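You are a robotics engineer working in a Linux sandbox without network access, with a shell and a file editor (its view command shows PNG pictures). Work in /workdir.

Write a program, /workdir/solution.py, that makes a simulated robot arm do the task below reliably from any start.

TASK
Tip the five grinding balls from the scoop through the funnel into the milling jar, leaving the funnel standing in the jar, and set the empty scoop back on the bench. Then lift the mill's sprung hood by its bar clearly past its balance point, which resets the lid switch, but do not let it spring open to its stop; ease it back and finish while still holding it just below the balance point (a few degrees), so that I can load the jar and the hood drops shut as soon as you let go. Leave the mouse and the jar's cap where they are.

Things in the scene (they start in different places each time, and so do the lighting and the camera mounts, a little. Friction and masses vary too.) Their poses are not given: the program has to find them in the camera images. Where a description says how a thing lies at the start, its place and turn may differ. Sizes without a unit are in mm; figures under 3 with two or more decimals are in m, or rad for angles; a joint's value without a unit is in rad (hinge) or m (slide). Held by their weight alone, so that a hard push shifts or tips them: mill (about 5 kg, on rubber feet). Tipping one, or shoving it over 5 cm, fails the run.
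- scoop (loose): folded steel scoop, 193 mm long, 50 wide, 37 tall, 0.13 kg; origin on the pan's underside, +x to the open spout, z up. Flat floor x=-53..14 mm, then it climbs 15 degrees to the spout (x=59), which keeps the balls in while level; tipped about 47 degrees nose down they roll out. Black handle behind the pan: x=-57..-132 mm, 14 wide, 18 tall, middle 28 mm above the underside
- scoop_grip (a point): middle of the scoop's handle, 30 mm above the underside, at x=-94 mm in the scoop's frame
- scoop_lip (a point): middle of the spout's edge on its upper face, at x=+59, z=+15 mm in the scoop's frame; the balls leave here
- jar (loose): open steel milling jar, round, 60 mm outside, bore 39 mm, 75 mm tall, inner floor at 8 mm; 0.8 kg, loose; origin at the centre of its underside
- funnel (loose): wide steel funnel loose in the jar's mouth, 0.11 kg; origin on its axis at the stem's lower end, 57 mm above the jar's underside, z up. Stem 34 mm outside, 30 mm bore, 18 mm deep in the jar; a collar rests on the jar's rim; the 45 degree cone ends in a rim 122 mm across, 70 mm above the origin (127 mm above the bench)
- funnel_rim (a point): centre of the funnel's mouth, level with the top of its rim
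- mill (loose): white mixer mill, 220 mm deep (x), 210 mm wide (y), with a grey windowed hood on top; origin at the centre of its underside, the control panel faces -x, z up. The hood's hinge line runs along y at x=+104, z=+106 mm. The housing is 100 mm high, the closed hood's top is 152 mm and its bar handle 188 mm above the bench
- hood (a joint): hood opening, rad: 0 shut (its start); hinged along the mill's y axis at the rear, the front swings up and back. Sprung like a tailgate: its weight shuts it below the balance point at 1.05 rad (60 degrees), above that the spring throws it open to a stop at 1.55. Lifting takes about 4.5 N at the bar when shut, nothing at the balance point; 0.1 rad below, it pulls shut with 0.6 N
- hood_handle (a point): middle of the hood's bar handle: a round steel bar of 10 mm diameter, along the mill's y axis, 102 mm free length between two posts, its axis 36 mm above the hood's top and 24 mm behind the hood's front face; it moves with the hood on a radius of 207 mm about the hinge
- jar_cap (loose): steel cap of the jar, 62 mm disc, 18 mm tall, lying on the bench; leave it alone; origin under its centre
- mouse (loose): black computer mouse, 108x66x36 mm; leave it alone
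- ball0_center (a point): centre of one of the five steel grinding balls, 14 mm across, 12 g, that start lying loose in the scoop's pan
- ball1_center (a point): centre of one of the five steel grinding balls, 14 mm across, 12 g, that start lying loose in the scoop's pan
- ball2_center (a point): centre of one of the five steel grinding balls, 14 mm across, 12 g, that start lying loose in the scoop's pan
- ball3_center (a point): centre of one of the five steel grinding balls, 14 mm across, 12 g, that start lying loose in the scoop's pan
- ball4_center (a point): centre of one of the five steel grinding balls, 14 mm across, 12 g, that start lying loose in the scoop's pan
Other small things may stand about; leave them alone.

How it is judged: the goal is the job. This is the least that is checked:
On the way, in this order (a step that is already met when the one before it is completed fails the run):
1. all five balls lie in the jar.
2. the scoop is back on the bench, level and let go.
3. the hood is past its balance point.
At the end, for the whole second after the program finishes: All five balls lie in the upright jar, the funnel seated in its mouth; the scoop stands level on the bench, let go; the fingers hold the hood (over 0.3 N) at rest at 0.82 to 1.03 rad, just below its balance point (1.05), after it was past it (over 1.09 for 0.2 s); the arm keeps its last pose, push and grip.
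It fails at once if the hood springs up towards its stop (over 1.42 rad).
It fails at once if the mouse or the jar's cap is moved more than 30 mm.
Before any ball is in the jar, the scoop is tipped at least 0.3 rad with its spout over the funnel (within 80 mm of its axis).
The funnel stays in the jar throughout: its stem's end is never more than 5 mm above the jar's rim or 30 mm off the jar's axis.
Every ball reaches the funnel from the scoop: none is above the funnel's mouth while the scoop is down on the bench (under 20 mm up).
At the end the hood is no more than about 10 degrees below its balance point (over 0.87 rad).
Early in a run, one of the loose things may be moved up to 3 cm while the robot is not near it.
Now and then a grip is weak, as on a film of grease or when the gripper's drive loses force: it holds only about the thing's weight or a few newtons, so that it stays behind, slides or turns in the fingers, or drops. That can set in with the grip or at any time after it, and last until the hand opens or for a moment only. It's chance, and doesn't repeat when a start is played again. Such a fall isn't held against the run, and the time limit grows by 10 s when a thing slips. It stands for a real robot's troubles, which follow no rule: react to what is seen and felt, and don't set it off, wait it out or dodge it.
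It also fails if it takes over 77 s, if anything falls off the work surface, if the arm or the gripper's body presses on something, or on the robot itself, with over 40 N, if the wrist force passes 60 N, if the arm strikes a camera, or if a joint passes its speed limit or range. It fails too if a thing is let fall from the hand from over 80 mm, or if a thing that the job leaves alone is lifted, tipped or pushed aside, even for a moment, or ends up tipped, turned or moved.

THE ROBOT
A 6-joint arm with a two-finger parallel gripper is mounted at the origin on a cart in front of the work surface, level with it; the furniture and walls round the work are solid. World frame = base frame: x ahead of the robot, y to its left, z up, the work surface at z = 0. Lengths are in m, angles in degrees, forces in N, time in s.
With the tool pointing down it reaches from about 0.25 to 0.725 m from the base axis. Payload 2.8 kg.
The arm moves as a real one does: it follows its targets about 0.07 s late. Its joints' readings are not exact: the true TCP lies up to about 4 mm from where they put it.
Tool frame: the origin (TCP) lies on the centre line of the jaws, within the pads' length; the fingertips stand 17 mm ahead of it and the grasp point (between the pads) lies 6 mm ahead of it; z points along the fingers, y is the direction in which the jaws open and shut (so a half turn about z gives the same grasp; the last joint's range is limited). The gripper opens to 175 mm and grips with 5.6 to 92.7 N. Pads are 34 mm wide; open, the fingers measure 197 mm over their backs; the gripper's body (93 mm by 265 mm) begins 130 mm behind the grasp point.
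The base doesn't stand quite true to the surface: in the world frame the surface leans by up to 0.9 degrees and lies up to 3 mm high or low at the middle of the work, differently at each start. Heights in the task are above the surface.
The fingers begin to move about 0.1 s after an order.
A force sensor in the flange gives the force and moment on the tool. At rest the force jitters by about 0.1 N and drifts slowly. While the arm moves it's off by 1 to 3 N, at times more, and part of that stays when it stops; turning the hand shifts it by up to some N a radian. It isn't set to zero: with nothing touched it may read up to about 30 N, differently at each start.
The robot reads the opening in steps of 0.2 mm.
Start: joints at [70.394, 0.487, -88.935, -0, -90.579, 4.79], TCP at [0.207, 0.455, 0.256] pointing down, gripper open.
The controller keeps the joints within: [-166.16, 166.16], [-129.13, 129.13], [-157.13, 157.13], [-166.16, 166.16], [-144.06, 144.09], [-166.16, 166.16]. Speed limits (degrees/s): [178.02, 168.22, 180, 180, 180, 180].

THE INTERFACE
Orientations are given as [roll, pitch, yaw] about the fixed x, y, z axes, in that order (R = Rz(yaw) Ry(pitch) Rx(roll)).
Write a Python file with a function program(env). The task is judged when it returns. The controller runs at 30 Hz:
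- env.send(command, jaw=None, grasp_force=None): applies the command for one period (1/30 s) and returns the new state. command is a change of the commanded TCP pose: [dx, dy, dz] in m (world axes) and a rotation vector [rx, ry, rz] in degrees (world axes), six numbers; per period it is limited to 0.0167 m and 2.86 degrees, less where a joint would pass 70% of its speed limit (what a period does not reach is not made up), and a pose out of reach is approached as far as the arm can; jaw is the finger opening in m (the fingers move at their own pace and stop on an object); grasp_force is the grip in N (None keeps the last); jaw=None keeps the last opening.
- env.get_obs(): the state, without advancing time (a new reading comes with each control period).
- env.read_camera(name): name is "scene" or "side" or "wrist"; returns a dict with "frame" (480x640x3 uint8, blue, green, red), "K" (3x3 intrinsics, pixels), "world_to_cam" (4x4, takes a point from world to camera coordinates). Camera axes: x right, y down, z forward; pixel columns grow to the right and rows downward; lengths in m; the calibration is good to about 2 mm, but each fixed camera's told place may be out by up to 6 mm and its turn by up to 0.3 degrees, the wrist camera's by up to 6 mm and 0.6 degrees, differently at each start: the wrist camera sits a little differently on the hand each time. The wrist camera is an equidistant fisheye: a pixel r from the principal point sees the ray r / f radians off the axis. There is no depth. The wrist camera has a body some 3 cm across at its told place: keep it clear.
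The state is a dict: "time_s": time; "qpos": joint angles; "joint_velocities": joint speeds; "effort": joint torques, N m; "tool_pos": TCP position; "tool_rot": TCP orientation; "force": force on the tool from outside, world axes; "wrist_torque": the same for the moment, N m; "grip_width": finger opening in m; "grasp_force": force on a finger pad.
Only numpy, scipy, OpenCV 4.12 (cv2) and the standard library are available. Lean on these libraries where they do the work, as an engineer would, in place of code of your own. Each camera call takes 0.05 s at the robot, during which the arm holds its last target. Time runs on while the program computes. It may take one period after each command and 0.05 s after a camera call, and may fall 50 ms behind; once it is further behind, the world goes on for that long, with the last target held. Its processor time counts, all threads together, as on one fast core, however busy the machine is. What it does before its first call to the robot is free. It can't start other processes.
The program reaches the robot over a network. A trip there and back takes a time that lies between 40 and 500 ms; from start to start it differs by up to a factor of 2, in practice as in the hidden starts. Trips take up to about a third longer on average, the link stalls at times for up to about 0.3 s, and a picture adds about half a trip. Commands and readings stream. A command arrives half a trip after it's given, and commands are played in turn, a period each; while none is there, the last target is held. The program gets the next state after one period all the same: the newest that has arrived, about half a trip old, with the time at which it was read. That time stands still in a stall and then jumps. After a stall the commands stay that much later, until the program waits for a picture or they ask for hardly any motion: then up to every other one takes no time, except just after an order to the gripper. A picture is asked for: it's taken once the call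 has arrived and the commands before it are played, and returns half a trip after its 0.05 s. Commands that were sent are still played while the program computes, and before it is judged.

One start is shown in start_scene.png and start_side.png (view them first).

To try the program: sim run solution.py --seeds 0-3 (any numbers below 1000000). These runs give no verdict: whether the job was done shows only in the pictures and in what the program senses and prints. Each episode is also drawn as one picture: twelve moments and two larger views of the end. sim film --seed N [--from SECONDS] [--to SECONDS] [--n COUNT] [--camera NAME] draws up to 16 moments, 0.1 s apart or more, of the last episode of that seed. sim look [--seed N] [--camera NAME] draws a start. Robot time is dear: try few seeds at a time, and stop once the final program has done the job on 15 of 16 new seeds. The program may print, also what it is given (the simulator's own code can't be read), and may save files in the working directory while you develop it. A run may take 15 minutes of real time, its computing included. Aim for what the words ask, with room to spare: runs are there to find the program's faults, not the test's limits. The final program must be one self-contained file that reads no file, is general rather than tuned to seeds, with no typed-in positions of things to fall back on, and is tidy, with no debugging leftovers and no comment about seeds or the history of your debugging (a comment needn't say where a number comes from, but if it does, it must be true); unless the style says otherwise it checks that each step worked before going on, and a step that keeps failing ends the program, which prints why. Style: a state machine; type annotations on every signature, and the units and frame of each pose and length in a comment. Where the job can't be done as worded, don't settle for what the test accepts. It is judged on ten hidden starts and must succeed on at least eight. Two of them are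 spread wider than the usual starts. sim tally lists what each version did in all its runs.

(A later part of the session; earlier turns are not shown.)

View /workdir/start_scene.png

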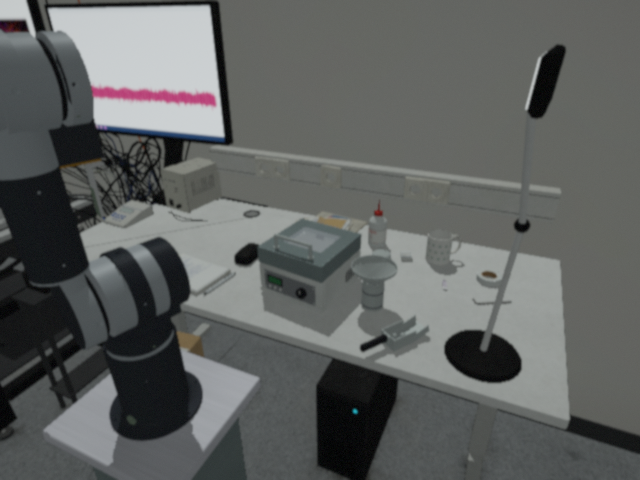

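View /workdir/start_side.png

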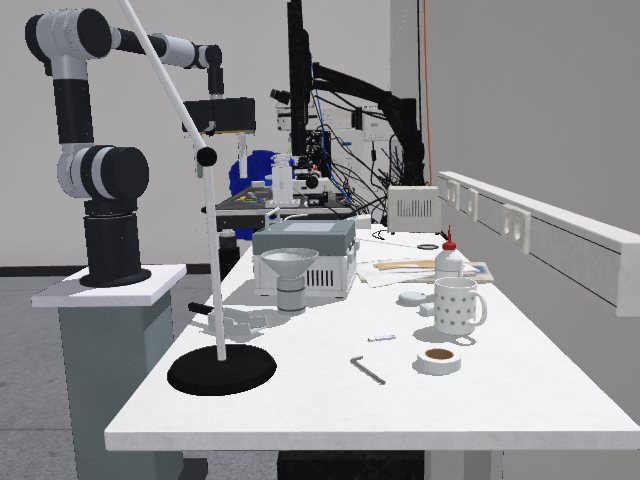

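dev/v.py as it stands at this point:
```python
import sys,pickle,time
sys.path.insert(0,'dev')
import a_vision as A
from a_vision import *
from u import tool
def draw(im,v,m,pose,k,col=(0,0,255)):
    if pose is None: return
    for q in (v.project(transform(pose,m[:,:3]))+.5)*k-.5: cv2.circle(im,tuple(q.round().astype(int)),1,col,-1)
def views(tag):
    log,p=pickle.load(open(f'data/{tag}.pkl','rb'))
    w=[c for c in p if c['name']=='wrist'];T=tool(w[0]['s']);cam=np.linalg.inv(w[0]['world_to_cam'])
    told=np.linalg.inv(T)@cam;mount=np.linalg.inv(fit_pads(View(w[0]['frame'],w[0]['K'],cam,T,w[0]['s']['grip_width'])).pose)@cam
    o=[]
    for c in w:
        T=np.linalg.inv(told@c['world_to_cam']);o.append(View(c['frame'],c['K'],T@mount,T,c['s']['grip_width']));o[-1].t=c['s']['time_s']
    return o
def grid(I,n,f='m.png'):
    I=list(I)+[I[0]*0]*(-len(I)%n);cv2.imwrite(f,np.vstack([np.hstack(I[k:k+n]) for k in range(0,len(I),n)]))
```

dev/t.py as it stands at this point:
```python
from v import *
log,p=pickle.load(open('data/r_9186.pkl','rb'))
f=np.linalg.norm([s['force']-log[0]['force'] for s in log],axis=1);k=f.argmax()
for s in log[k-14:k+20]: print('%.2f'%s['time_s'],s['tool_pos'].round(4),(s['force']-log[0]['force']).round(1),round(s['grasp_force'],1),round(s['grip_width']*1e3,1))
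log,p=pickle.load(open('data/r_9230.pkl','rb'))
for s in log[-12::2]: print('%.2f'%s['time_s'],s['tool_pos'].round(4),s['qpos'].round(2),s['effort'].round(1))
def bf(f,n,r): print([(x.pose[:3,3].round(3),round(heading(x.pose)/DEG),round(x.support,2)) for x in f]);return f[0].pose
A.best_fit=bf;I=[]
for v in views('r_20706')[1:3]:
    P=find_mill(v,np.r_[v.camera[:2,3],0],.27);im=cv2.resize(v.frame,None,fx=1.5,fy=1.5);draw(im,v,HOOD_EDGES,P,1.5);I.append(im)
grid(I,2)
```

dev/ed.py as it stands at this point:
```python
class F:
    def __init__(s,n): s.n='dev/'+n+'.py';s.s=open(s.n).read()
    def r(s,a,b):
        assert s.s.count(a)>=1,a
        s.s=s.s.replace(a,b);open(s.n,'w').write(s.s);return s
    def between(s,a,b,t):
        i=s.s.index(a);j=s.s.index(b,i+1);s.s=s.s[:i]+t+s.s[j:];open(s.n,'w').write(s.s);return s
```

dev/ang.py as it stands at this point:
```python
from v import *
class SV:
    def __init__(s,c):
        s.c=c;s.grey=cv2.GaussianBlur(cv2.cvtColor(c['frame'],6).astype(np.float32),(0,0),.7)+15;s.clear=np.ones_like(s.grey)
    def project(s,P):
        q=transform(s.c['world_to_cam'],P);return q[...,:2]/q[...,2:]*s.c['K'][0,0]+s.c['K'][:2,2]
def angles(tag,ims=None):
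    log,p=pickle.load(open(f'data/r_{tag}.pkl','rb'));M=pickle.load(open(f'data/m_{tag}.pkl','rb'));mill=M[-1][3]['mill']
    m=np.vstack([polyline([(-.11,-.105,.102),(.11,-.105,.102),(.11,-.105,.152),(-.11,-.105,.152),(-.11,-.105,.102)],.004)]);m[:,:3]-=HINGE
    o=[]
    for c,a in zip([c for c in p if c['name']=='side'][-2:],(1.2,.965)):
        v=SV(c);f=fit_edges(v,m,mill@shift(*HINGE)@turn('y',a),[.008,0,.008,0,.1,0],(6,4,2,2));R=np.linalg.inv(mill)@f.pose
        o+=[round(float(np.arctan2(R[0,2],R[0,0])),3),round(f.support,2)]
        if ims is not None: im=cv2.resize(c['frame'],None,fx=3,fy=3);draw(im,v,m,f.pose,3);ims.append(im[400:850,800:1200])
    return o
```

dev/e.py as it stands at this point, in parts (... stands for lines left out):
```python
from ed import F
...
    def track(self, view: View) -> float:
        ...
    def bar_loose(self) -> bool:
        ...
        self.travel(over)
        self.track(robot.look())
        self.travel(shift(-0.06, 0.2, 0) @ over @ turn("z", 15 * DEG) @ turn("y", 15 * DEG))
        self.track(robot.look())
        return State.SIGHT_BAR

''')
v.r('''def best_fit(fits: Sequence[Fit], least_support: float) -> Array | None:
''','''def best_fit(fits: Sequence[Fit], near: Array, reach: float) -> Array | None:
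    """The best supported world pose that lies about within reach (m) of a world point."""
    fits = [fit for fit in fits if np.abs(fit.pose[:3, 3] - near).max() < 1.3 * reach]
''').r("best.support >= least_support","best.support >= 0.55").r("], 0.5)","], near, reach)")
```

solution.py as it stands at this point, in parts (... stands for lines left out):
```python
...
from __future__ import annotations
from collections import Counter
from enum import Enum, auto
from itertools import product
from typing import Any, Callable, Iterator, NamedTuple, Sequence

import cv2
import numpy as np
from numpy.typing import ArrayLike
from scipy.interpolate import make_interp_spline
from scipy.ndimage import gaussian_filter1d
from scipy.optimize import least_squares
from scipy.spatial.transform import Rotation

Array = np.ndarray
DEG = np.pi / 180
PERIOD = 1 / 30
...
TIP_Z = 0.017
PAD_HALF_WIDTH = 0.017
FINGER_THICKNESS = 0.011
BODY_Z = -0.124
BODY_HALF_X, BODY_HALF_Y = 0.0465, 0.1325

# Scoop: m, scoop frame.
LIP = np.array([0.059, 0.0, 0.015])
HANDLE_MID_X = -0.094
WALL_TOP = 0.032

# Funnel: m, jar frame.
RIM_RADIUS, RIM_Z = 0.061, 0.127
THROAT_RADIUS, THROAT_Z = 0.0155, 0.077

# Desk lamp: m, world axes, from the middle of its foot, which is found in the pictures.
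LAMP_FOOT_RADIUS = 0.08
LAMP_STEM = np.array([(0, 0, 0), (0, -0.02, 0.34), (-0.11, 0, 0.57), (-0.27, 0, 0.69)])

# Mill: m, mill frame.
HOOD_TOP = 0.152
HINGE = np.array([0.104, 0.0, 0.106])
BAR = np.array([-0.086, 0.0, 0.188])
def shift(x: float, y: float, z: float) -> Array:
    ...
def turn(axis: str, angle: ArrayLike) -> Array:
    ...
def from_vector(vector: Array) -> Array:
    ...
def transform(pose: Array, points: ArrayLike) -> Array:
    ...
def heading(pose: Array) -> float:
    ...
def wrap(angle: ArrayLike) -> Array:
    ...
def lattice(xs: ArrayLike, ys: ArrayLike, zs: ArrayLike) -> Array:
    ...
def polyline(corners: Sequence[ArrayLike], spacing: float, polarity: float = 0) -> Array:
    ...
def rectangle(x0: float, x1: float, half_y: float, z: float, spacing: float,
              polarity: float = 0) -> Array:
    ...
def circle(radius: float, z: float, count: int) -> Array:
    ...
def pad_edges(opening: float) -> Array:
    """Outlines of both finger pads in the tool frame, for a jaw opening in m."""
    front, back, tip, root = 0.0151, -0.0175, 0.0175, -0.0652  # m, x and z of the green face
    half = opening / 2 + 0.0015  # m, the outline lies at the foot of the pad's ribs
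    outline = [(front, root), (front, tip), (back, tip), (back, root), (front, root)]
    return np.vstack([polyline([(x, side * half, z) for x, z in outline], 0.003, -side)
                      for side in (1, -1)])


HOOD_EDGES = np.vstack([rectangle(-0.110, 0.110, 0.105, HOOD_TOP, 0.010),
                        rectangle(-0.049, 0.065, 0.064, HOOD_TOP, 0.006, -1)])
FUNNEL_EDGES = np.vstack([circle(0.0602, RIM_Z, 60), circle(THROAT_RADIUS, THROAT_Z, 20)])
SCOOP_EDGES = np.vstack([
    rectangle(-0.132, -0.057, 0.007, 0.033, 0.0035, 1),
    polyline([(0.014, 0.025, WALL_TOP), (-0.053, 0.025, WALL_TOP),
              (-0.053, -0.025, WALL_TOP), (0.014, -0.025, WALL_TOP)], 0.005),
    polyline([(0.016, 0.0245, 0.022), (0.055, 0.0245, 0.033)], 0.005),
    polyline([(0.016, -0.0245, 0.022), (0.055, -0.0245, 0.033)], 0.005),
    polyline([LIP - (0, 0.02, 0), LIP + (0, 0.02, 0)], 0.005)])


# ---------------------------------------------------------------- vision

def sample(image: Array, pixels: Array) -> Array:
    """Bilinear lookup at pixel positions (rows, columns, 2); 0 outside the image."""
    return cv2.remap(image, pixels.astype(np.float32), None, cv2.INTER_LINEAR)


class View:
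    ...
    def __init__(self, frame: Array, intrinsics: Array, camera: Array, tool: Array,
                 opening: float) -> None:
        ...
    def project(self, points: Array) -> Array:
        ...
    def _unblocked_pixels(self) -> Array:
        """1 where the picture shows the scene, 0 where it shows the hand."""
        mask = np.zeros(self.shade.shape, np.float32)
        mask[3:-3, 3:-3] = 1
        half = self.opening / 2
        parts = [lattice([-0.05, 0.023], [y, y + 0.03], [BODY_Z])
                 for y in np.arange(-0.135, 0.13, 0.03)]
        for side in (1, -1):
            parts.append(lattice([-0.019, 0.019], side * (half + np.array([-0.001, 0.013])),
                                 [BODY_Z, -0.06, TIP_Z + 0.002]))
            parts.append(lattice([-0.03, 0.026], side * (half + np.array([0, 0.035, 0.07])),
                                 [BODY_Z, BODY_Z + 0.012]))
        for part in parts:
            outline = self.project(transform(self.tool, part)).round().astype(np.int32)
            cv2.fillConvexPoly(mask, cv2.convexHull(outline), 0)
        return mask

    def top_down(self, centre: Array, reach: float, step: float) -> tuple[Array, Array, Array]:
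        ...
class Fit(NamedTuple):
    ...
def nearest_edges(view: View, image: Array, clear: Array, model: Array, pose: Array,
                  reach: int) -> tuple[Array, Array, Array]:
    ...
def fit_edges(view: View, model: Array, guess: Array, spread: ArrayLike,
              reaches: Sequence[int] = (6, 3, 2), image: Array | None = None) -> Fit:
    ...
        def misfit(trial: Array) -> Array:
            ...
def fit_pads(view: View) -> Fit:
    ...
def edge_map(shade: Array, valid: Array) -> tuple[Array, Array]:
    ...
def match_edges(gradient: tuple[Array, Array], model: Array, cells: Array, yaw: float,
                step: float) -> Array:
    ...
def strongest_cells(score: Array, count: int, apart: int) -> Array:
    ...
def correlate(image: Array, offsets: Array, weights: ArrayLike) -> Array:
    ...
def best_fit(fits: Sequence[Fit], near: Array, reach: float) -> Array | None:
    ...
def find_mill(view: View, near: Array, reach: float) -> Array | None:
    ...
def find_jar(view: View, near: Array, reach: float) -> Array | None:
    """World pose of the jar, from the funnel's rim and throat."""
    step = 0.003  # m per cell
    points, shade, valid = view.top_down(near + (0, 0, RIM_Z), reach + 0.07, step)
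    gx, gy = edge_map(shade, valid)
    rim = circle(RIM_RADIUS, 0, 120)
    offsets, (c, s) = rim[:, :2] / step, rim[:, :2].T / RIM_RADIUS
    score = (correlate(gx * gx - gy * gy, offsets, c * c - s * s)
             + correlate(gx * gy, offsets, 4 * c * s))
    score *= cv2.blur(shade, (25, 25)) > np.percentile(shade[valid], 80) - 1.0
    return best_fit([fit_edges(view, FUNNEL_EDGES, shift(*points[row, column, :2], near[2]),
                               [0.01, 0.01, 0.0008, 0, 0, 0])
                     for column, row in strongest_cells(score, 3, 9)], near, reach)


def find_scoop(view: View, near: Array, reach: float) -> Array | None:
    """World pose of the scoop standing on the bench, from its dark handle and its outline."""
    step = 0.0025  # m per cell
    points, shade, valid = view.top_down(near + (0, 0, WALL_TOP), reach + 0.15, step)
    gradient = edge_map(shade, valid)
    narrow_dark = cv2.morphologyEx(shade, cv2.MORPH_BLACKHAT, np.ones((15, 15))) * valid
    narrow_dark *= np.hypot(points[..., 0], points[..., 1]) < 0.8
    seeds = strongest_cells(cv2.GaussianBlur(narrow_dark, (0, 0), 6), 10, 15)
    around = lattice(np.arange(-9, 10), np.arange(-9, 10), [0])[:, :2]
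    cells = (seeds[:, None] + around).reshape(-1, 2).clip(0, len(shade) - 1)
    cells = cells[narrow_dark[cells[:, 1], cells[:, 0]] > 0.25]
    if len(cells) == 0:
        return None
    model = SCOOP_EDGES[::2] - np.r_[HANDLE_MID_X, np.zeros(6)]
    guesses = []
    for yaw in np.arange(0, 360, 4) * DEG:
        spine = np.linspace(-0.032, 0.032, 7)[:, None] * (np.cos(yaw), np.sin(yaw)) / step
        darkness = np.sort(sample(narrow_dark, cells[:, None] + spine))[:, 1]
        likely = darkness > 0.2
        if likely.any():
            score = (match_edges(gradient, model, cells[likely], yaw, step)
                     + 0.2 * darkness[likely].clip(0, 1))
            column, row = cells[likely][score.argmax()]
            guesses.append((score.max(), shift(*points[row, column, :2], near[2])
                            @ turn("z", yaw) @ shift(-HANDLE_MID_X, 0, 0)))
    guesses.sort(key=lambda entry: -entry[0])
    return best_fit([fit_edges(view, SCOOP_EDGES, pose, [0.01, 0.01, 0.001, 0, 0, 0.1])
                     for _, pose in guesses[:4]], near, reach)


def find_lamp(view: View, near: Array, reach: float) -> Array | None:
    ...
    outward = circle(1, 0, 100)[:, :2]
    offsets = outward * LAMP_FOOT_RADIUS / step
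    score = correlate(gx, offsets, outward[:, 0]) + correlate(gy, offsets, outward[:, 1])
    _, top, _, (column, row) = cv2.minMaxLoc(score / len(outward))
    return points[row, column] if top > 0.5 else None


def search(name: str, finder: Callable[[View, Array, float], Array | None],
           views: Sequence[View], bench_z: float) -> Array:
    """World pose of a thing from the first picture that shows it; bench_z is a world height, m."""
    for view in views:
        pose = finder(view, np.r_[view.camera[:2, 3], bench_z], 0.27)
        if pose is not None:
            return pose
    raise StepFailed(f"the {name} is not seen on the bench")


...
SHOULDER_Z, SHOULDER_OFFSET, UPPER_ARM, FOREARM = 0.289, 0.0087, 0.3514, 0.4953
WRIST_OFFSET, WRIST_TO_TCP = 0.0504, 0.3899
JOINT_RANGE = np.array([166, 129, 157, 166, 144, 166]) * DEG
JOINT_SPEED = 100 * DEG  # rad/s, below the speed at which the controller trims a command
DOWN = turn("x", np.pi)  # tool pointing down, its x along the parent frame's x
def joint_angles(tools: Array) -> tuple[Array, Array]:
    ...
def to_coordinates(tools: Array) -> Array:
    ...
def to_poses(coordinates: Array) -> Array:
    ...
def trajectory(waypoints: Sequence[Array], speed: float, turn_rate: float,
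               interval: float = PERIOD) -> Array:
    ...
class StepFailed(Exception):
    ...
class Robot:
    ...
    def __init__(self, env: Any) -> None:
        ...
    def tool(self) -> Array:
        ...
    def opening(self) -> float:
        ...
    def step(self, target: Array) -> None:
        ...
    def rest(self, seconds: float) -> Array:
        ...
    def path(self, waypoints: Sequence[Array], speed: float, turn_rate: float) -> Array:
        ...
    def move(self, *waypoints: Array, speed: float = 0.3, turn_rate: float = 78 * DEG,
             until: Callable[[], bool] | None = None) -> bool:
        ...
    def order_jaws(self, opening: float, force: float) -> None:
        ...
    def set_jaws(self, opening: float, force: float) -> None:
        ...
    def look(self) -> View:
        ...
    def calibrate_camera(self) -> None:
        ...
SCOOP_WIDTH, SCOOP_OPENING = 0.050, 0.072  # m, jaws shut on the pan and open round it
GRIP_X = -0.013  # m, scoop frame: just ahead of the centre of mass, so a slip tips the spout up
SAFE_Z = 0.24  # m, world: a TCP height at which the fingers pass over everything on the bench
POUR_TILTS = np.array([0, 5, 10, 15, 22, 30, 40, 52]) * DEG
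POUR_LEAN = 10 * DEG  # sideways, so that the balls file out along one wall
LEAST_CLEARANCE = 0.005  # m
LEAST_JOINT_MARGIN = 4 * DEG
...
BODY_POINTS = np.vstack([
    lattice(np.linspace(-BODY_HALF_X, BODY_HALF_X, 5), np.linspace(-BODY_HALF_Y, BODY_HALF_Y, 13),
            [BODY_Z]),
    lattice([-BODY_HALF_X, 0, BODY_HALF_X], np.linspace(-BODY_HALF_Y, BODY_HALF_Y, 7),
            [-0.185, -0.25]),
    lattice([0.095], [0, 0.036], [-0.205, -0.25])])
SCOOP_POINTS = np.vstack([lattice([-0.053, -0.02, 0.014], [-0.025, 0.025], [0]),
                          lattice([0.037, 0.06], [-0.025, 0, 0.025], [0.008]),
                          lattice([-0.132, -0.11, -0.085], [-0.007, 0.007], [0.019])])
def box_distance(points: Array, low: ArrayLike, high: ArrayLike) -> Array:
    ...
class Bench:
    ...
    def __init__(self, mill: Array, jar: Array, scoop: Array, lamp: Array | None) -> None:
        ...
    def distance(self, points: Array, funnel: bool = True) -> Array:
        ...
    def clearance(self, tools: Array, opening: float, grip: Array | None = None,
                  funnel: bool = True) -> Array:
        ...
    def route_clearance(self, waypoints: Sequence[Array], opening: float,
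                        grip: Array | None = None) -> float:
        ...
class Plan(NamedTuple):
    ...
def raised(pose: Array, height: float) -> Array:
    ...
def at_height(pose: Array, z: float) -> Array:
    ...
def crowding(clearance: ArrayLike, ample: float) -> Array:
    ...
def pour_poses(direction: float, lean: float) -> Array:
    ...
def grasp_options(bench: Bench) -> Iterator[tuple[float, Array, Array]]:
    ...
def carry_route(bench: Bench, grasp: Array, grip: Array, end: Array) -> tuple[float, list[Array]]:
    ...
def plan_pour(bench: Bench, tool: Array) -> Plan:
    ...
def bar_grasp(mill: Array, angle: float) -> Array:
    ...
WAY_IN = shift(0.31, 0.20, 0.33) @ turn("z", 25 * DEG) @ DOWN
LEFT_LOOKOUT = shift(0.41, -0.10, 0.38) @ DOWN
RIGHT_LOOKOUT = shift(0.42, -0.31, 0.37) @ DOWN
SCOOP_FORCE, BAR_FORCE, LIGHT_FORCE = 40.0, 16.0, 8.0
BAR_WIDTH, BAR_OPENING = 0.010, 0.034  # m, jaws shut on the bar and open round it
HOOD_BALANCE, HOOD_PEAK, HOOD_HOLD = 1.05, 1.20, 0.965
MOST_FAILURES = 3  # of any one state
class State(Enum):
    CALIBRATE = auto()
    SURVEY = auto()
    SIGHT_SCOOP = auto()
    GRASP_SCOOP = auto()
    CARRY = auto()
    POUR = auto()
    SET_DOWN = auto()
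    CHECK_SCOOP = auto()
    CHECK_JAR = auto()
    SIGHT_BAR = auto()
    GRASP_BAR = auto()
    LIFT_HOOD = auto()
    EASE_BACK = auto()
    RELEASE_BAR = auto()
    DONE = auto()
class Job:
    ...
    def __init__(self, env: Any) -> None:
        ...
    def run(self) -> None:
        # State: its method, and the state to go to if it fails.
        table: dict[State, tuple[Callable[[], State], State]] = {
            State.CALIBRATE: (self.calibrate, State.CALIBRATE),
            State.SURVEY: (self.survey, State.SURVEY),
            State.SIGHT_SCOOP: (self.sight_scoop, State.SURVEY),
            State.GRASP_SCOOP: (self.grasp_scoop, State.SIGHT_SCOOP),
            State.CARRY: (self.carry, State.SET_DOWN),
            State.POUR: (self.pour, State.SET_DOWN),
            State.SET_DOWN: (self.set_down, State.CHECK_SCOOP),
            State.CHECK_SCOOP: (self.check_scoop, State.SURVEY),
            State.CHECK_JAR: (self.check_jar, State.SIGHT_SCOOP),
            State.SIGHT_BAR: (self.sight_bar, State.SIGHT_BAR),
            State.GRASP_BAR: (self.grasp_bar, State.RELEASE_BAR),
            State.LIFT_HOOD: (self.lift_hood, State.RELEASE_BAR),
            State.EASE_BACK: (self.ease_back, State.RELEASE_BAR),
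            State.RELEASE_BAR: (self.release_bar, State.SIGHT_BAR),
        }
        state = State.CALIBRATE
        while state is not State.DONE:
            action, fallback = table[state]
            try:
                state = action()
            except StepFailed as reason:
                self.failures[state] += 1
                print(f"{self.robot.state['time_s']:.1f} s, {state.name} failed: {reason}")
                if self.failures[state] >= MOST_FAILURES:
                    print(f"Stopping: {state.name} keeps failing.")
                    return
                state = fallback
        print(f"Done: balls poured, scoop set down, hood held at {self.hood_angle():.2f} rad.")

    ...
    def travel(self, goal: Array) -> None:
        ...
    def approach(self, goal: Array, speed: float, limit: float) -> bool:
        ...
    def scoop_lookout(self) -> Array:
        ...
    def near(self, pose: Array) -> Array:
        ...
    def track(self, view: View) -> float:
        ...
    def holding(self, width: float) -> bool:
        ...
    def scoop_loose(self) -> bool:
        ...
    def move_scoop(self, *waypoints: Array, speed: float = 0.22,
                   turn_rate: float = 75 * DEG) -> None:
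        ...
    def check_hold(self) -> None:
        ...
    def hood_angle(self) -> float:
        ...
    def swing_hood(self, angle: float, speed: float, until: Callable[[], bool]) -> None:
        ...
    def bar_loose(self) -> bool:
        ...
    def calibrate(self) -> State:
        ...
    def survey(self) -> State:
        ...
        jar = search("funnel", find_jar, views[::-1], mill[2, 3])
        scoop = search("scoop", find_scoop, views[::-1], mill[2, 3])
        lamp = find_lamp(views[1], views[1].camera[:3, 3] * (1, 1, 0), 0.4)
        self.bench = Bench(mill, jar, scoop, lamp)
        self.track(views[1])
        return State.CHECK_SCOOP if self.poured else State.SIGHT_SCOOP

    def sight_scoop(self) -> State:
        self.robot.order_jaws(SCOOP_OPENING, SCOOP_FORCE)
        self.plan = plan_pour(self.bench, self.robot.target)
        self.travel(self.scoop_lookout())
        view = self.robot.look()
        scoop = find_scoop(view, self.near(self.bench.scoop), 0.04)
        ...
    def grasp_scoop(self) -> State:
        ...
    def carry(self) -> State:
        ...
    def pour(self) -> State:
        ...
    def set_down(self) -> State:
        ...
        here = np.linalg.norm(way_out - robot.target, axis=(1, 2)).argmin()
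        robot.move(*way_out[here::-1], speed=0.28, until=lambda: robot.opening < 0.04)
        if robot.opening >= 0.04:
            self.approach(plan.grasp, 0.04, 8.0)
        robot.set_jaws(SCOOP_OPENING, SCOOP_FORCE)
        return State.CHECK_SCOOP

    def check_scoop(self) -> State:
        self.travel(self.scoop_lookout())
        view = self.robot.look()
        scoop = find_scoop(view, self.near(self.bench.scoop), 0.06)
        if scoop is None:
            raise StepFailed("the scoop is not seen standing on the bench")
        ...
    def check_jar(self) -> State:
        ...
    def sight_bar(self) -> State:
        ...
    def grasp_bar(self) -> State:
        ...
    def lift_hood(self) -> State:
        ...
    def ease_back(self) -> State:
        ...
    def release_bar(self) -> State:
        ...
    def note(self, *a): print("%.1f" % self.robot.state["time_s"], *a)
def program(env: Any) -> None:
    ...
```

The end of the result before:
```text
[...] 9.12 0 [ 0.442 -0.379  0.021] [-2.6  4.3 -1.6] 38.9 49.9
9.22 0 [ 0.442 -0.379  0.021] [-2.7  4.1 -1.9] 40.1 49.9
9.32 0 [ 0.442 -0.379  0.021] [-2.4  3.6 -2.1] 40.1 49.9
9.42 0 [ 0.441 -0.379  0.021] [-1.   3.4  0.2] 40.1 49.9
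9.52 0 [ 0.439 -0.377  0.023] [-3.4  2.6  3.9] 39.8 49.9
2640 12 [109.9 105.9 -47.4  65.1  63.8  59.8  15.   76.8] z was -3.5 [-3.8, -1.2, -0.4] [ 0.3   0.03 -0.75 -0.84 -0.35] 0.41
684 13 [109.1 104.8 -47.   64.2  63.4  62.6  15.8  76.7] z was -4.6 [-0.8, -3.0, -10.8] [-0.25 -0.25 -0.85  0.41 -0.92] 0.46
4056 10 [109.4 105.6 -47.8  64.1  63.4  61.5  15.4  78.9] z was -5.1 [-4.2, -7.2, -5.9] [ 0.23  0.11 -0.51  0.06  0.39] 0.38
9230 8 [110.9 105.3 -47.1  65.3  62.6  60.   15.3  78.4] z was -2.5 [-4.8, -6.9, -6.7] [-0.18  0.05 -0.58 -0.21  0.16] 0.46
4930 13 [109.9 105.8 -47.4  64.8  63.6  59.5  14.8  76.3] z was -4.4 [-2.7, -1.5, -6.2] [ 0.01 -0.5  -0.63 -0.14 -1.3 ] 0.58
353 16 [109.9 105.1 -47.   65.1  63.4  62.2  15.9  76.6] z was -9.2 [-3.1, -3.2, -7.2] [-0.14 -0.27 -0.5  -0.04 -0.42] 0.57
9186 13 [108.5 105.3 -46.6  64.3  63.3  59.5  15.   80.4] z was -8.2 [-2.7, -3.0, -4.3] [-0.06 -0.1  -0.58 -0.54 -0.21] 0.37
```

```bash
cd /workdir; cat > dev/t.py <<'E'
from v import *
I=[]
for tag in '2640 684 4056 9230 4930 353 9186'.split():
    V=views('r_'+tag);B=pickle.load(open(f'data/m_{tag}.pkl','rb'))[2][3];v=V[4]
    F=[fit_edges(v,SCOOP_EDGES,shift(*(v.camera[:3,3]-B['scoop'][:3,3])*dz/.3)@B['scoop'],[.004,.004,.008,0,0,.03],(5,3,2,2)) for dz in (-.008,0,.008,.016)]
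    print(tag,[(round(f.support,2),round(float(f.pose[2,3])*1e3,1)) for f in F]);sc=max(F,key=lambda f:f.support).pose
    u,w=np.meshgrid(np.arange(-.14,.075,.00025),np.arange(-.04,.04,.00025))
    im=cv2.remap(v.frame,v.project(transform(sc,np.dstack([u,-w,u*0+.032]))).astype(np.float32),None,cv2.INTER_CUBIC)
    im=cv2.convertScaleAbs(im,alpha=1.2)
    for x in (-.132,-.057,-.053,.014,.059): cv2.line(im,(int((x+.14)*4000),0),(int((x+.14)*4000),50),(0,0,255))
    for y in (60,260): cv2.line(im,(280,y),(335,y),(0,0,255))
    cv2.putText(im,str((transform(np.linalg.inv(sc),v.camera[:3,3])*1e3).round()),(5,300),0,.7,(0,0,255),2)
    I.append(im)
grid(I,2)
E
python3 dev/t.py
```

View /workdir/m.png

```text
2640 [(0.61, -11.1), (0.7, -8.5), (0.7, -7.8), (0.44, -2.0)]
684 [(0.75, -15.5), (0.74, -8.6), (0.63, -11.7), (0.72, 3.3)]
4056 [(0.84, -12.8), (0.85, -11.1), (0.85, 1.5), (0.85, 2.0)]
9230 [(0.8, -5.7), (0.75, -4.2), (0.71, -3.1), (0.85, 5.7)]
4930 [(0.79, 0.5), (0.86, 1.2), (0.89, 1.7), (0.89, 1.7)]
353 [(0.66, -8.5), (0.68, -7.8), (0.71, -7.4), (0.68, -7.2)]
9186 [(0.72, -6.7), (0.71, -0.4), (0.65, -6.7), (0.62, -3.1)]
```

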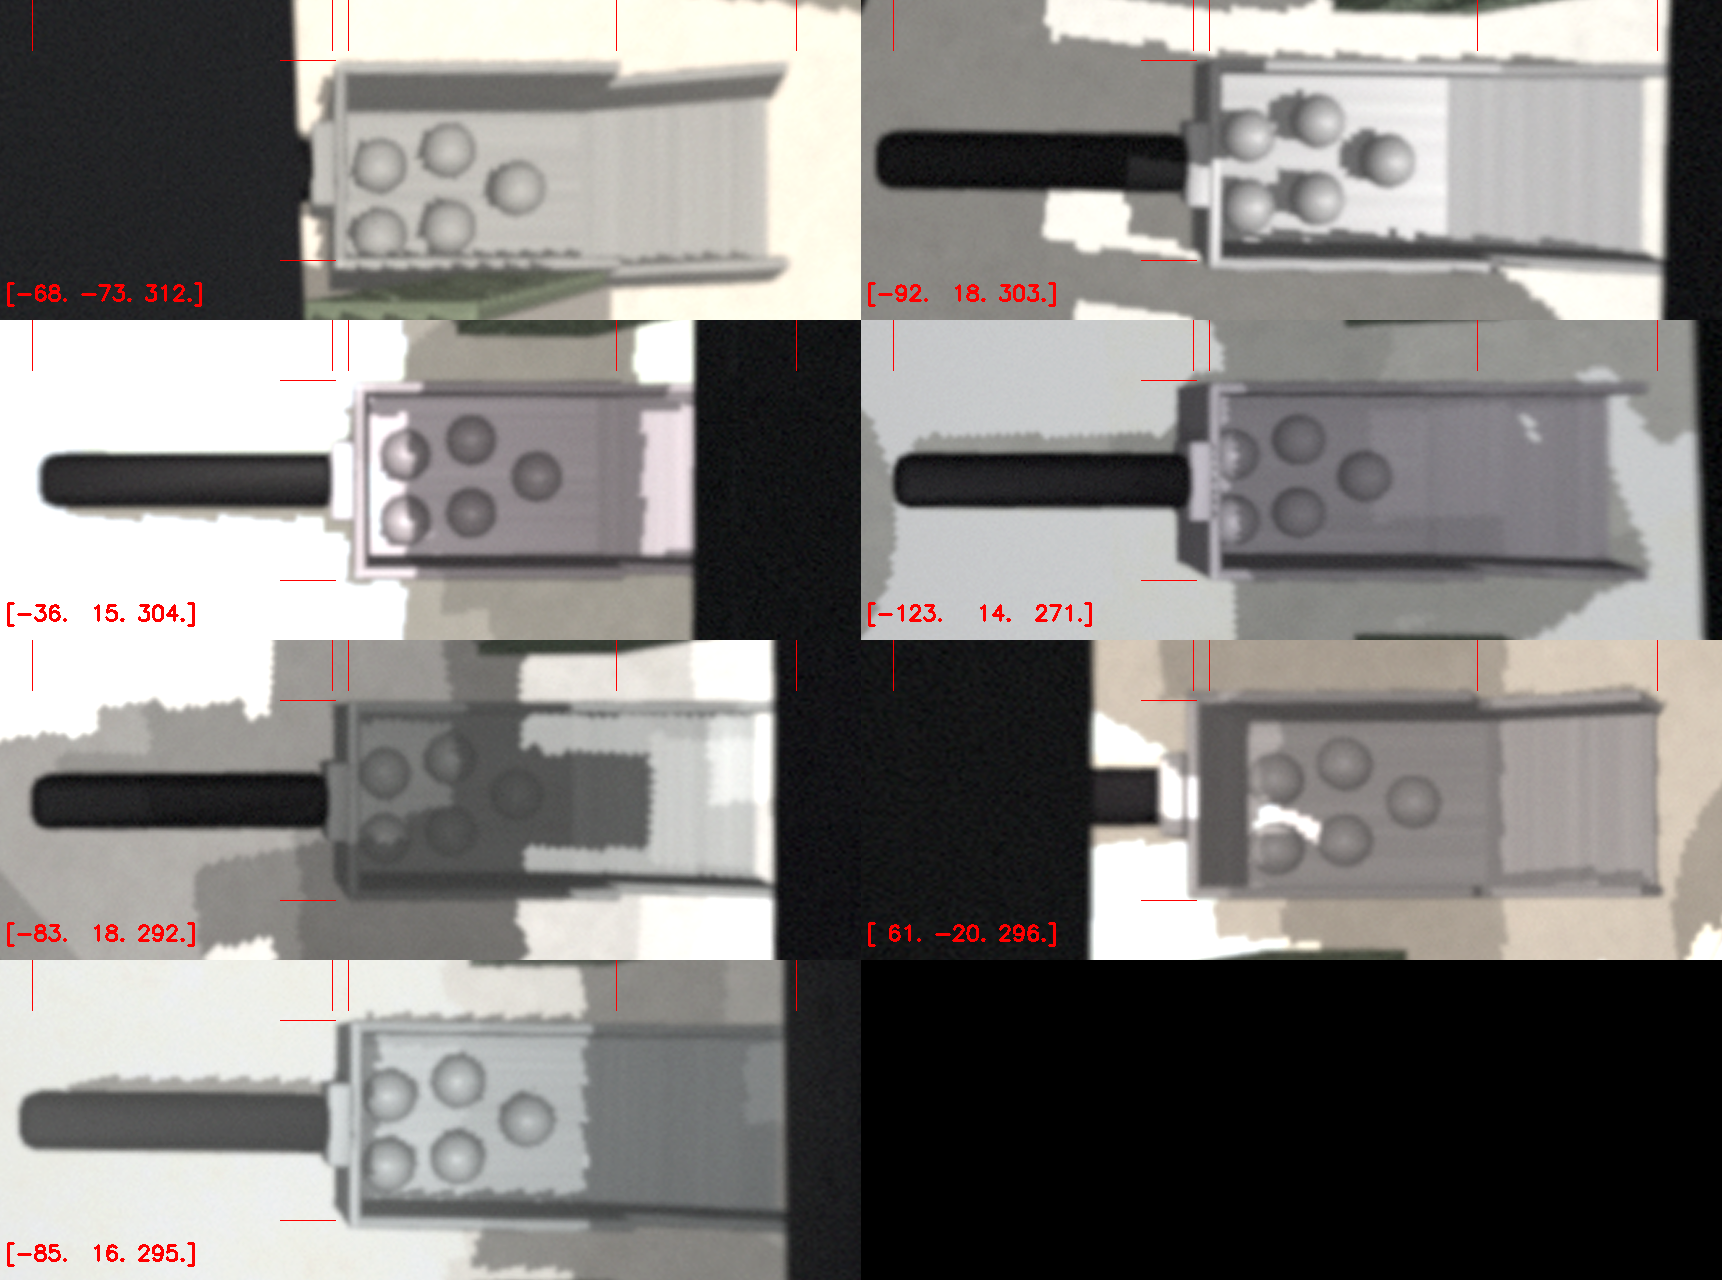

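```bash
cd /workdir; cat > dev/sm.py <<'E'
from v import *
names='H back end yin hx0 hx1 hz lipx lipz s0z s1x s1z hy'.split()
g0=np.array([.032,-.0525,.017,.0225,-.132,-.0585,.035,.061,.015,.022,.056,.033,.007])
def model(g,eye):
    H,back,end,yin,hx0,hx1,hz,lipx,lipz,s0z,s1x,s1z,hy=g;t=.025-yin;S=[]
    def L(a,b,n,p=0): S.append(polyline([a,b],np.linalg.norm(np.subtract(a,b))/n,p))
    for s in (1,-1):
        for y in (.025,yin):
            L((back+t,s*y,H),(end,s*y,H),12);L((end+.003,s*y,s0z),(s1x,s*y,s1z),7)
        z=hz if s*eye[1]<.007 else .056-hz
        L(*[(hx1-.003,s*hy,z),(hx0+.003,s*hy,z)][::s],14,1)
        if s*eye[1]<0: L((-.04,s*yin,t),(end,s*yin,t),10)
    for x in (back,back+t): L((x,-.022,H),(x,.022,H),10)
    z=hz if eye[0]>hx0 else .056-hz
    L((hx0,.004,z),(hx0,-.004,z),8,1);L((hx1,-.004,hz),(hx1,.004,hz),4,1)
    L((lipx,-.018,lipz),(lipx,.018,lipz),10)
    return np.vstack(S)
D=[]
for tag in '2640 684 4056 9230 4930 353 9186'.split():
    V=views('r_'+tag);M=pickle.load(open(f'data/m_{tag}.pkl','rb'))[2];B=M[3]
    for k in (3,4,5,6,7): D.append((tag,k,V[k],V[k].tool@np.linalg.inv(M[4][1]) if k in(5,6) else B['scoop']))
g=g0.copy()
for it in range(3):
    O=[];row={}
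    for tag,k,v,P in D:
        eye=transform(np.linalg.inv(P),v.camera[:3,3]);m=model(g,eye)
        P1=fit_edges(v,m,P,[.004,.004,.001,0,0,.03],(5,3)).pose
        F=[fit_edges(v,m,P1@shift(*eye*dz/eye[2]),[.004,.004,.008,0,0,.03],(2,2,1)) for dz in (-.005,.002,.009,.016)]
        f=max(F,key=lambda f:f.support);row.setdefault(tag,[]).append('%5.1f(%.2f)'%((np.linalg.inv(P)@f.pose)[2,3]*1e3,f.support))
        O.append((v,eye,f.pose,nearest_edges(v,v.grey,v.clear,m,f.pose,2)))
    for t in row: print(t,*row[t])
    def res(x):
        r=[(x[:13]-g0)/.0003,[(x[7]-x[4]-.193)/.00002]]
        for i,(v,eye,P,e) in enumerate(O):
            d=x[13+4*i:17+4*i];key=(i,x[:13].tobytes())
            if key not in C: C[key]=model(x[:13],eye)[:,:3]
            r.append(((v.project(transform(P@shift(*d[:3])@turn('z',d[3]),C[key]))-e[0])*e[1]).sum(1)*e[2])
        return np.concatenate(r)
    C={};g=least_squares(res,np.r_[g,np.zeros(4*len(O))],loss='cauchy',f_scale=.5,x_scale=1e-3,max_nfev=8).x[:13];print(dict(zip(names,(g*1e3).round(1).tolist())))
E
OMP_NUM_THREADS=1 python3 dev/sm.py
```

```text
2640   2.4(0.71)  -2.5(0.76)  -2.9(0.57)  -5.5(0.47)   1.4(0.92)
684   3.8(0.83)   0.3(0.78)   0.5(0.71)  -5.1(0.62)   5.2(0.78)
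4056  -2.5(0.77)  -9.9(0.83)  -7.6(0.76)  -0.3(0.74)  -2.7(0.78)
9230   0.8(0.79)   5.9(0.86)  -3.8(0.83)  -2.6(0.81)   1.8(0.72)
4930   1.6(0.67)   3.1(0.90)  -4.9(0.69)   1.7(0.80)   8.6(0.69)
353  -6.1(0.74)  25.1(0.65)  -2.9(0.46)  -1.0(0.46)   7.0(0.72)
9186   3.7(0.78)  -2.9(0.77)  -1.0(0.69)   1.0(0.70)   4.2(0.79)
{'H': 33.7, 'back': -52.6, 'end': 17.0, 'yin': 22.5, 'hx0': -132.0, 'hx1': -58.0, 'hz': 35.5, 'lipx': 61.0, 'lipz': 15.0, 's0z': 22.1, 's1x': 56.0, 's1z': 33.0, 'hy': 6.8}
2640   1.6(0.74)  -2.9(0.81)  -5.0(0.55)  -4.3(0.50)   1.2(0.92)
684   3.6(0.82)   0.5(0.82)  -0.1(0.68)  -4.4(0.82)   4.1(0.78)
4056  -3.8(0.76)  -0.5(0.95)  -1.1(0.82)  -0.9(0.86)  -2.5(0.78)
9230   0.2(0.79)   5.2(0.92)  -3.0(0.82)  -2.9(0.85)   1.0(0.72)
4930   1.4(0.67)   2.4(0.91)   1.5(0.85)   1.7(0.84)  15.1(0.69)
353   6.7(0.79)  23.7(0.67)   0.2(0.46)  -1.1(0.45)   6.0(0.75)
9186  10.3(0.74)  18.8(0.72)  -0.4(0.63)   1.0(0.68)   4.1(0.78)
{'H': 34.1, 'back': -52.9, 'end': 17.0, 'yin': 22.5, 'hx0': -132.0, 'hx1': -58.2, 'hz': 35.8, 'lipx': 61.0, 'lipz': 15.0, 's0z': 22.0, 's1x': 56.0, 's1z': 33.0, 'hy': 6.7}
2640   1.5(0.74)  -3.7(0.80)  -3.1(0.59)  -1.1(0.48)   0.8(0.94)
684   4.1(0.83)  -0.6(0.81)   0.1(0.67)  -4.5(0.79)   4.3(0.78)
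4056  -3.5(0.77)  -0.1(0.98)  -0.9(0.81)  -0.7(0.83)  -3.0(0.78)
9230   3.4(0.80)   5.2(0.93)   4.4(0.86)  -2.9(0.84)   0.8(0.72)
4930   1.3(0.67)   2.4(0.91)   1.6(0.86)   1.7(0.83)   8.1(0.69)
353   6.5(0.79)   8.8(0.84)  -1.7(0.47)  -1.3(0.44)   5.9(0.75)
9186  10.6(0.72)  10.0(0.72)  -1.6(0.60)   0.5(0.65)   3.1(0.76)
{'H': 34.1, 'back': -52.9, 'end': 17.0, 'yin': 22.5, 'hx0': -132.0, 'hx1': -58.3, 'hz': 36.2, 'lipx': 61.0, 'lipz': 15.0, 's0z': 22.0, 's1x': 56.0, 's1z': 33.1, 'hy': 6.6}
```

```bash
cd /workdir; cat > dev/e.py <<'E'
from ed import F
v=F('a_vision')
v.r("WALL_TOP = 0.032","WALL_TOP = 0.034\nBALL_RADIUS = 0.007").r("rectangle(-0.049, 0.065, 0.064,","rectangle(-0.0472, 0.0648, 0.0633,").r("0.0155, 0.077","0.0153, 0.0775").r("circle(0.0602,","circle(RIM_RADIUS,")
v.between("SCOOP_EDGES =","# ---------------------------------------------------------------- vision",'''SCOOP_EDGES = np.vstack([
    rectangle(-0.132, -0.058, 0.007, 0.034, 0.0035, 1),
    polyline([(0.017, 0.025, WALL_TOP), (-0.053, 0.025, WALL_TOP),
              (-0.053, -0.025, WALL_TOP), (0.017, -0.025, WALL_TOP)], 0.005),
    polyline([(0.020, 0.025, 0.022), (0.056, 0.025, 0.033)], 0.005),
    polyline([(0.020, -0.025, 0.022), (0.056, -0.025, 0.033)], 0.005),
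    polyline([(0.061, -0.02, 0.015), (0.061, 0.02, 0.015)], 0.005)])


''')
v.r('''        mask[3:-3, 3:-3] = 1
''','''        mask[3:-3, 3:-3] = 1
        body = self.grey < self.grey[400] + 8  # the black body always fills the lowest rows
        body[:310] = False
        mask[cv2.dilate(body.astype(np.uint8), np.ones((9, 9), np.uint8)) > 0] = 0
''')
v.between("def best_fit","def find_scoop",'''def outline_score(gradient: tuple[Array, Array], model: Array, yaw: float, step: float) -> Array:
    """At each cell, how well a level model's edges run along those of a top-down edge map."""
    gx, gy = gradient
    rotation = turn("z", yaw)[:2, :2]
    offsets, (tx, ty) = model[:, :2] @ rotation.T / step, rotation @ model[:, 3:5].T
    return (correlate(gx * gx - gy * gy, offsets, ty * ty - tx * tx)
            - correlate(gx * gy, offsets, 4 * tx * ty)) / len(model)


def best_fit(fits: Sequence[Fit], near: Array, reach: float) -> Array | None:
    """The best supported world pose that lies about within reach (m) of a world point."""
    fits = [fit for fit in fits if np.abs(fit.pose[:3, 3] - near).max() < 1.3 * reach]
    best = max(fits, key=lambda fit: fit.support, default=None)
    return best.pose if best is not None and best.support >= 0.52 else None


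def find_mill(view: View, near: Array, reach: float) -> Array | None:
    """World pose of the mill, from its shut hood's outline and window."""
    step = 0.004  # m per cell
    points, shade, valid = view.top_down(near + (0, 0, HOOD_TOP), reach + 0.15, step)
    gradient = edge_map(shade, valid)
    yaws = np.arange(-60, 61, 3) * DEG
    scores = np.array([outline_score(gradient, HOOD_EDGES, yaw, step) for yaw in yaws])
    tops = np.argwhere(scores == maximum_filter(scores, (9, 5, 5)))
    tops = tops[np.argsort(-scores[tuple(tops.T)])[:4]]
    guesses = [shift(*points[row, column, :2], near[2]) @ turn("z", yaws[k])
               for k, row, column in tops]
    return best_fit([fit_edges(view, HOOD_EDGES, pose, [0.01, 0.01, 0.004, 0, 0, 0.1])
                     for pose in guesses], near, reach)


def find_jar(view: View, near: Array, reach: float) -> Array | None:
    """World pose of the jar, from the rim and throat of the funnel standing in it."""
    step = 0.003  # m per cell
    points, shade, valid = view.top_down(near + (0, 0, RIM_Z), reach + 0.07, step)
    score = outline_score(edge_map(shade, valid), circle(RIM_RADIUS, 0, 120), 0.0, step)
    guesses = [shift(*points[row, column, :2], near[2])
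               for column, row in strongest_cells(score, 4, 15)]
    fits = [fit_edges(view, FUNNEL_EDGES, pose, [0.01, 0.01, 0.0008, 0, 0, 0]) for pose in guesses]
    throat = circle(THROAT_RADIUS, THROAT_Z, 20)  # tells the funnel from any plain disc
    return best_fit([fit for fit in fits if
                     nearest_edges(view, view.grey + 40, view.clear, throat, fit.pose, 2)[2].mean()
                     > 0.55], near, reach)


''')
v.r('''def search(''','''def ball_likeness(view: View, centres: Array) -> Array:
    """For world points (m), how clearly a ball lies there: it shades off towards its rim."""
    ring = circle(1, 0, 16)[:, :2]
    size = view.intrinsics[0, 0] * BALL_RADIUS / np.linalg.norm(centres - view.camera[:3, 3], axis=1)
    pixels = view.project(centres)[:, None]
    shades = [sample(view.shade, pixels + share * size[:, None, None] * ring)
              for share in (0.3, 0.58, 0.86)]
    return np.tanh(-np.diff(shades, axis=0) / 0.025).mean(2).min(0)


def count_balls(view: View, centres: Array) -> int:
    """Number of separate balls seen among closely spaced world points, m."""
    likeness, count = ball_likeness(view, centres), 0
    while likeness.max() > 0.6:
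        likeness[np.linalg.norm(centres - centres[likeness.argmax()], axis=1) < 0.01] = 0
        count += 1
    return count


def search(''')
v.r("import gaussian_filter1d","import gaussian_filter1d, maximum_filter")
E
python3 dev/e.py; cat > dev/t.py <<'E'
from v import *
def tops(v,C,n=6):
    l=ball_likeness(v,C);o=[]
    for i in range(n):
        o.append(l.max());l[np.linalg.norm(C-C[l.argmax()],axis=1)<.01]=0
    return np.round(o,2)
pan=lattice(np.arange(-.046,.025,.001),np.arange(-.018,.0181,.001),[.0095])
def disc(r,zs):
    p=lattice(np.arange(-r,r,.001),np.arange(-r,r,.001),zs);return p[np.hypot(p[:,0],p[:,1])<r]
_b=A.best_fit
def bf(f,n,r): S[:]=[round(x.support,2) for x in f];return _b(f,n,r)
S=[];A.best_fit=bf;J=[]
for tag in '20706 2640 684 4056 9230 4930 353 9186'.split():
    V=views('r_'+tag);print(tag)
    for v in V[1:3]:
        for fn in (find_mill,find_jar,find_scoop):
            t=time.process_time();P=fn(v,np.r_[v.camera[:2,3],0],.27);print('  ',None if P is None else (P[:3,3]*1e3).round(1),S,'%.2f'%(time.process_time()-t),end='')
        print()
    if tag=='20706': continue
    M={m[0]:m for m in pickle.load(open(f'data/m_{tag}.pkl','rb'))};s0=M['sight_scoop'][3]['scoop'];s1=M['check_scoop'][3]['scoop'];jar=M['check_jar'][3]['jar']
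    print('   full',tops(V[3],transform(s0,pan)),tops(V[4],transform(s0,pan)),'empty',tops(V[7],transform(s1,pan),2))
    j=find_jar(V[8],jar[:3,3],.04);j2=find_jar(V[9],jar[:3,3],.04)
    print('   jar',tops(V[8],transform(j,disc(.015,[.015]))),'throat',None if j2 is None else tops(V[9],transform(j2,disc(.015,[.078,.088])),2), 'mill z',[round(1e3*P[2,3],1) for P in [find_mill(v,M['sight_bar'][3]['mill'][:3,3],.04) for v in V[1:11]] if P is not None])
    for v,z in ((V[8],.015),(V[9],.08)): J.append(cv2.normalize(v.top_down(j[:3,3]+(0,0,z),.03,.06/249)[1],None,0,255,cv2.NORM_MINMAX).astype(np.uint8))
grid(J[::2]+J[1::2],7)
E
OMP_NUM_THREADS=1 python3 dev/t.py | sed 's/np.float64//g'
```

View /workdir/m.png

```text
20706
   [543.1 -80.3  -1.8] [0.84, 0.61, 0.46, 0.36] 0.27   [ 592.6 -379.    -0.5] [0.79] 0.04   [ 395.3 -277.7    0. ] [0.82, 0.71, 0.73, 0.55] 0.06
   [533.5 -60.9  -2.5] [0.84, 0.49, 0.6, 0.52] 0.25   [ 589.6 -379.9   -0.7] [0.64] 0.04   [ 393.6 -281.6    0.1] [0.89, 0.9, 0.87, 0.88] 0.06
2640
   [ 498.3 -109.6   -1.4] [0.97, 0.45, 0.61, 0.45] 0.25   [ 584.5 -402.9   -0.5] [0.84] 0.03   [ 523.1 -286.4   -0.5] [0.81, 0.62, 0.88, 0.45] 0.06
   [ 518.8 -119.8   -1.7] [0.94, 0.46, 0.54, 0.48] 0.25   [ 582.  -405.1   -0.6] [0.62] 0.04   [ 520.4 -287.6   -0.3] [0.81, 0.86, 0.81, 0.78] 0.06
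   full [0.99 0.93 0.93 0.85 0.83 0.83] [1.   1.   0.99 0.99 0.99 0.77] empty [0.63 0.51]
   jar [0.83 0.78 0.65 0.31 0.21 0.  ] throat None mill z [(-1.7), (-1.8), (-2.6), (-2.8), (-2.6), (-2.7), (-1.5)]
684
   [536.3 -66.2  -3.2] [0.96, 0.6, 0.52, 0.6] 0.25   [ 558.2 -296.7   -0.4] [0.74, 0.34] 0.03   [ 476.9 -372.2   -0.2] [0.87, 0.86, 0.74, 0.4] 0.07
   [533.8 -66.2  -3.9] [0.95, 0.6, 0.55, 0.6] 0.25   [ 556.7 -298.6   -0.2] [0.71] 0.03   [ 473.9 -374.4   -0.5] [0.82, 0.81, 0.69, 0.37] 0.06
   full [1.   0.99 0.98 0.97 0.95 0.83] [1.   0.99 0.93 0.91 0.9  0.83] empty [0.6  0.54]
   jar [0.98 0.92 0.71 0.57 0.42 0.  ] throat None mill z [(-3.3), (-4.0), (-1.9), (-1.0)]
4056
   [530.4 -79.6  -2.8] [0.9, 0.49, 0.48, 0.43] 0.25   [ 594.3 -297.6   -0.3] [0.56] 0.03   [ 390.5 -328.7   -0.2] [0.82, 0.81, 0.58, 0.78] 0.07
   [528.3 -80.2  -2.8] [0.88, 0.57, 0.52, 0.47] 0.25   [ 590.9 -297.6   -0.2] [0.56] 0.03   [ 388.7 -331.4   -0.2] [0.76, 0.75, 0.75, 0.49] 0.06
   full [0.99 0.82 0.81 0.79 0.73 0.72] [0.87 0.84 0.77 0.76 0.69 0.69] empty [0.92 0.74]
Traceback (most recent call last):
  File "/workdir/dev/t.py", line 23, in <module>
    print('   jar',tops(V[8],transform(j,disc(.015,[.015]))),'throat',None if j2 is None else tops(V[9],transform(j2,disc(.015,[.078,.088])),2), 'mill z',[round(1e3*P[2,3],1) for P in [find_mill(v,M['sight_bar'][3]['mill'][:3,3],.04) for v in V[1:11]] if P is not None])
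                             ~~~~~~~~~^^^^^^^^^^^^^^^^^^^^^
  File "/workdir/dev/a_vision.py", line 82, in transform
    return np.asarray(points) @ pose[:3, :3].T + pose[:3, 3]
                                ~~~~^^^^^^^^
TypeError: 'NoneType' object is not subscriptable
```

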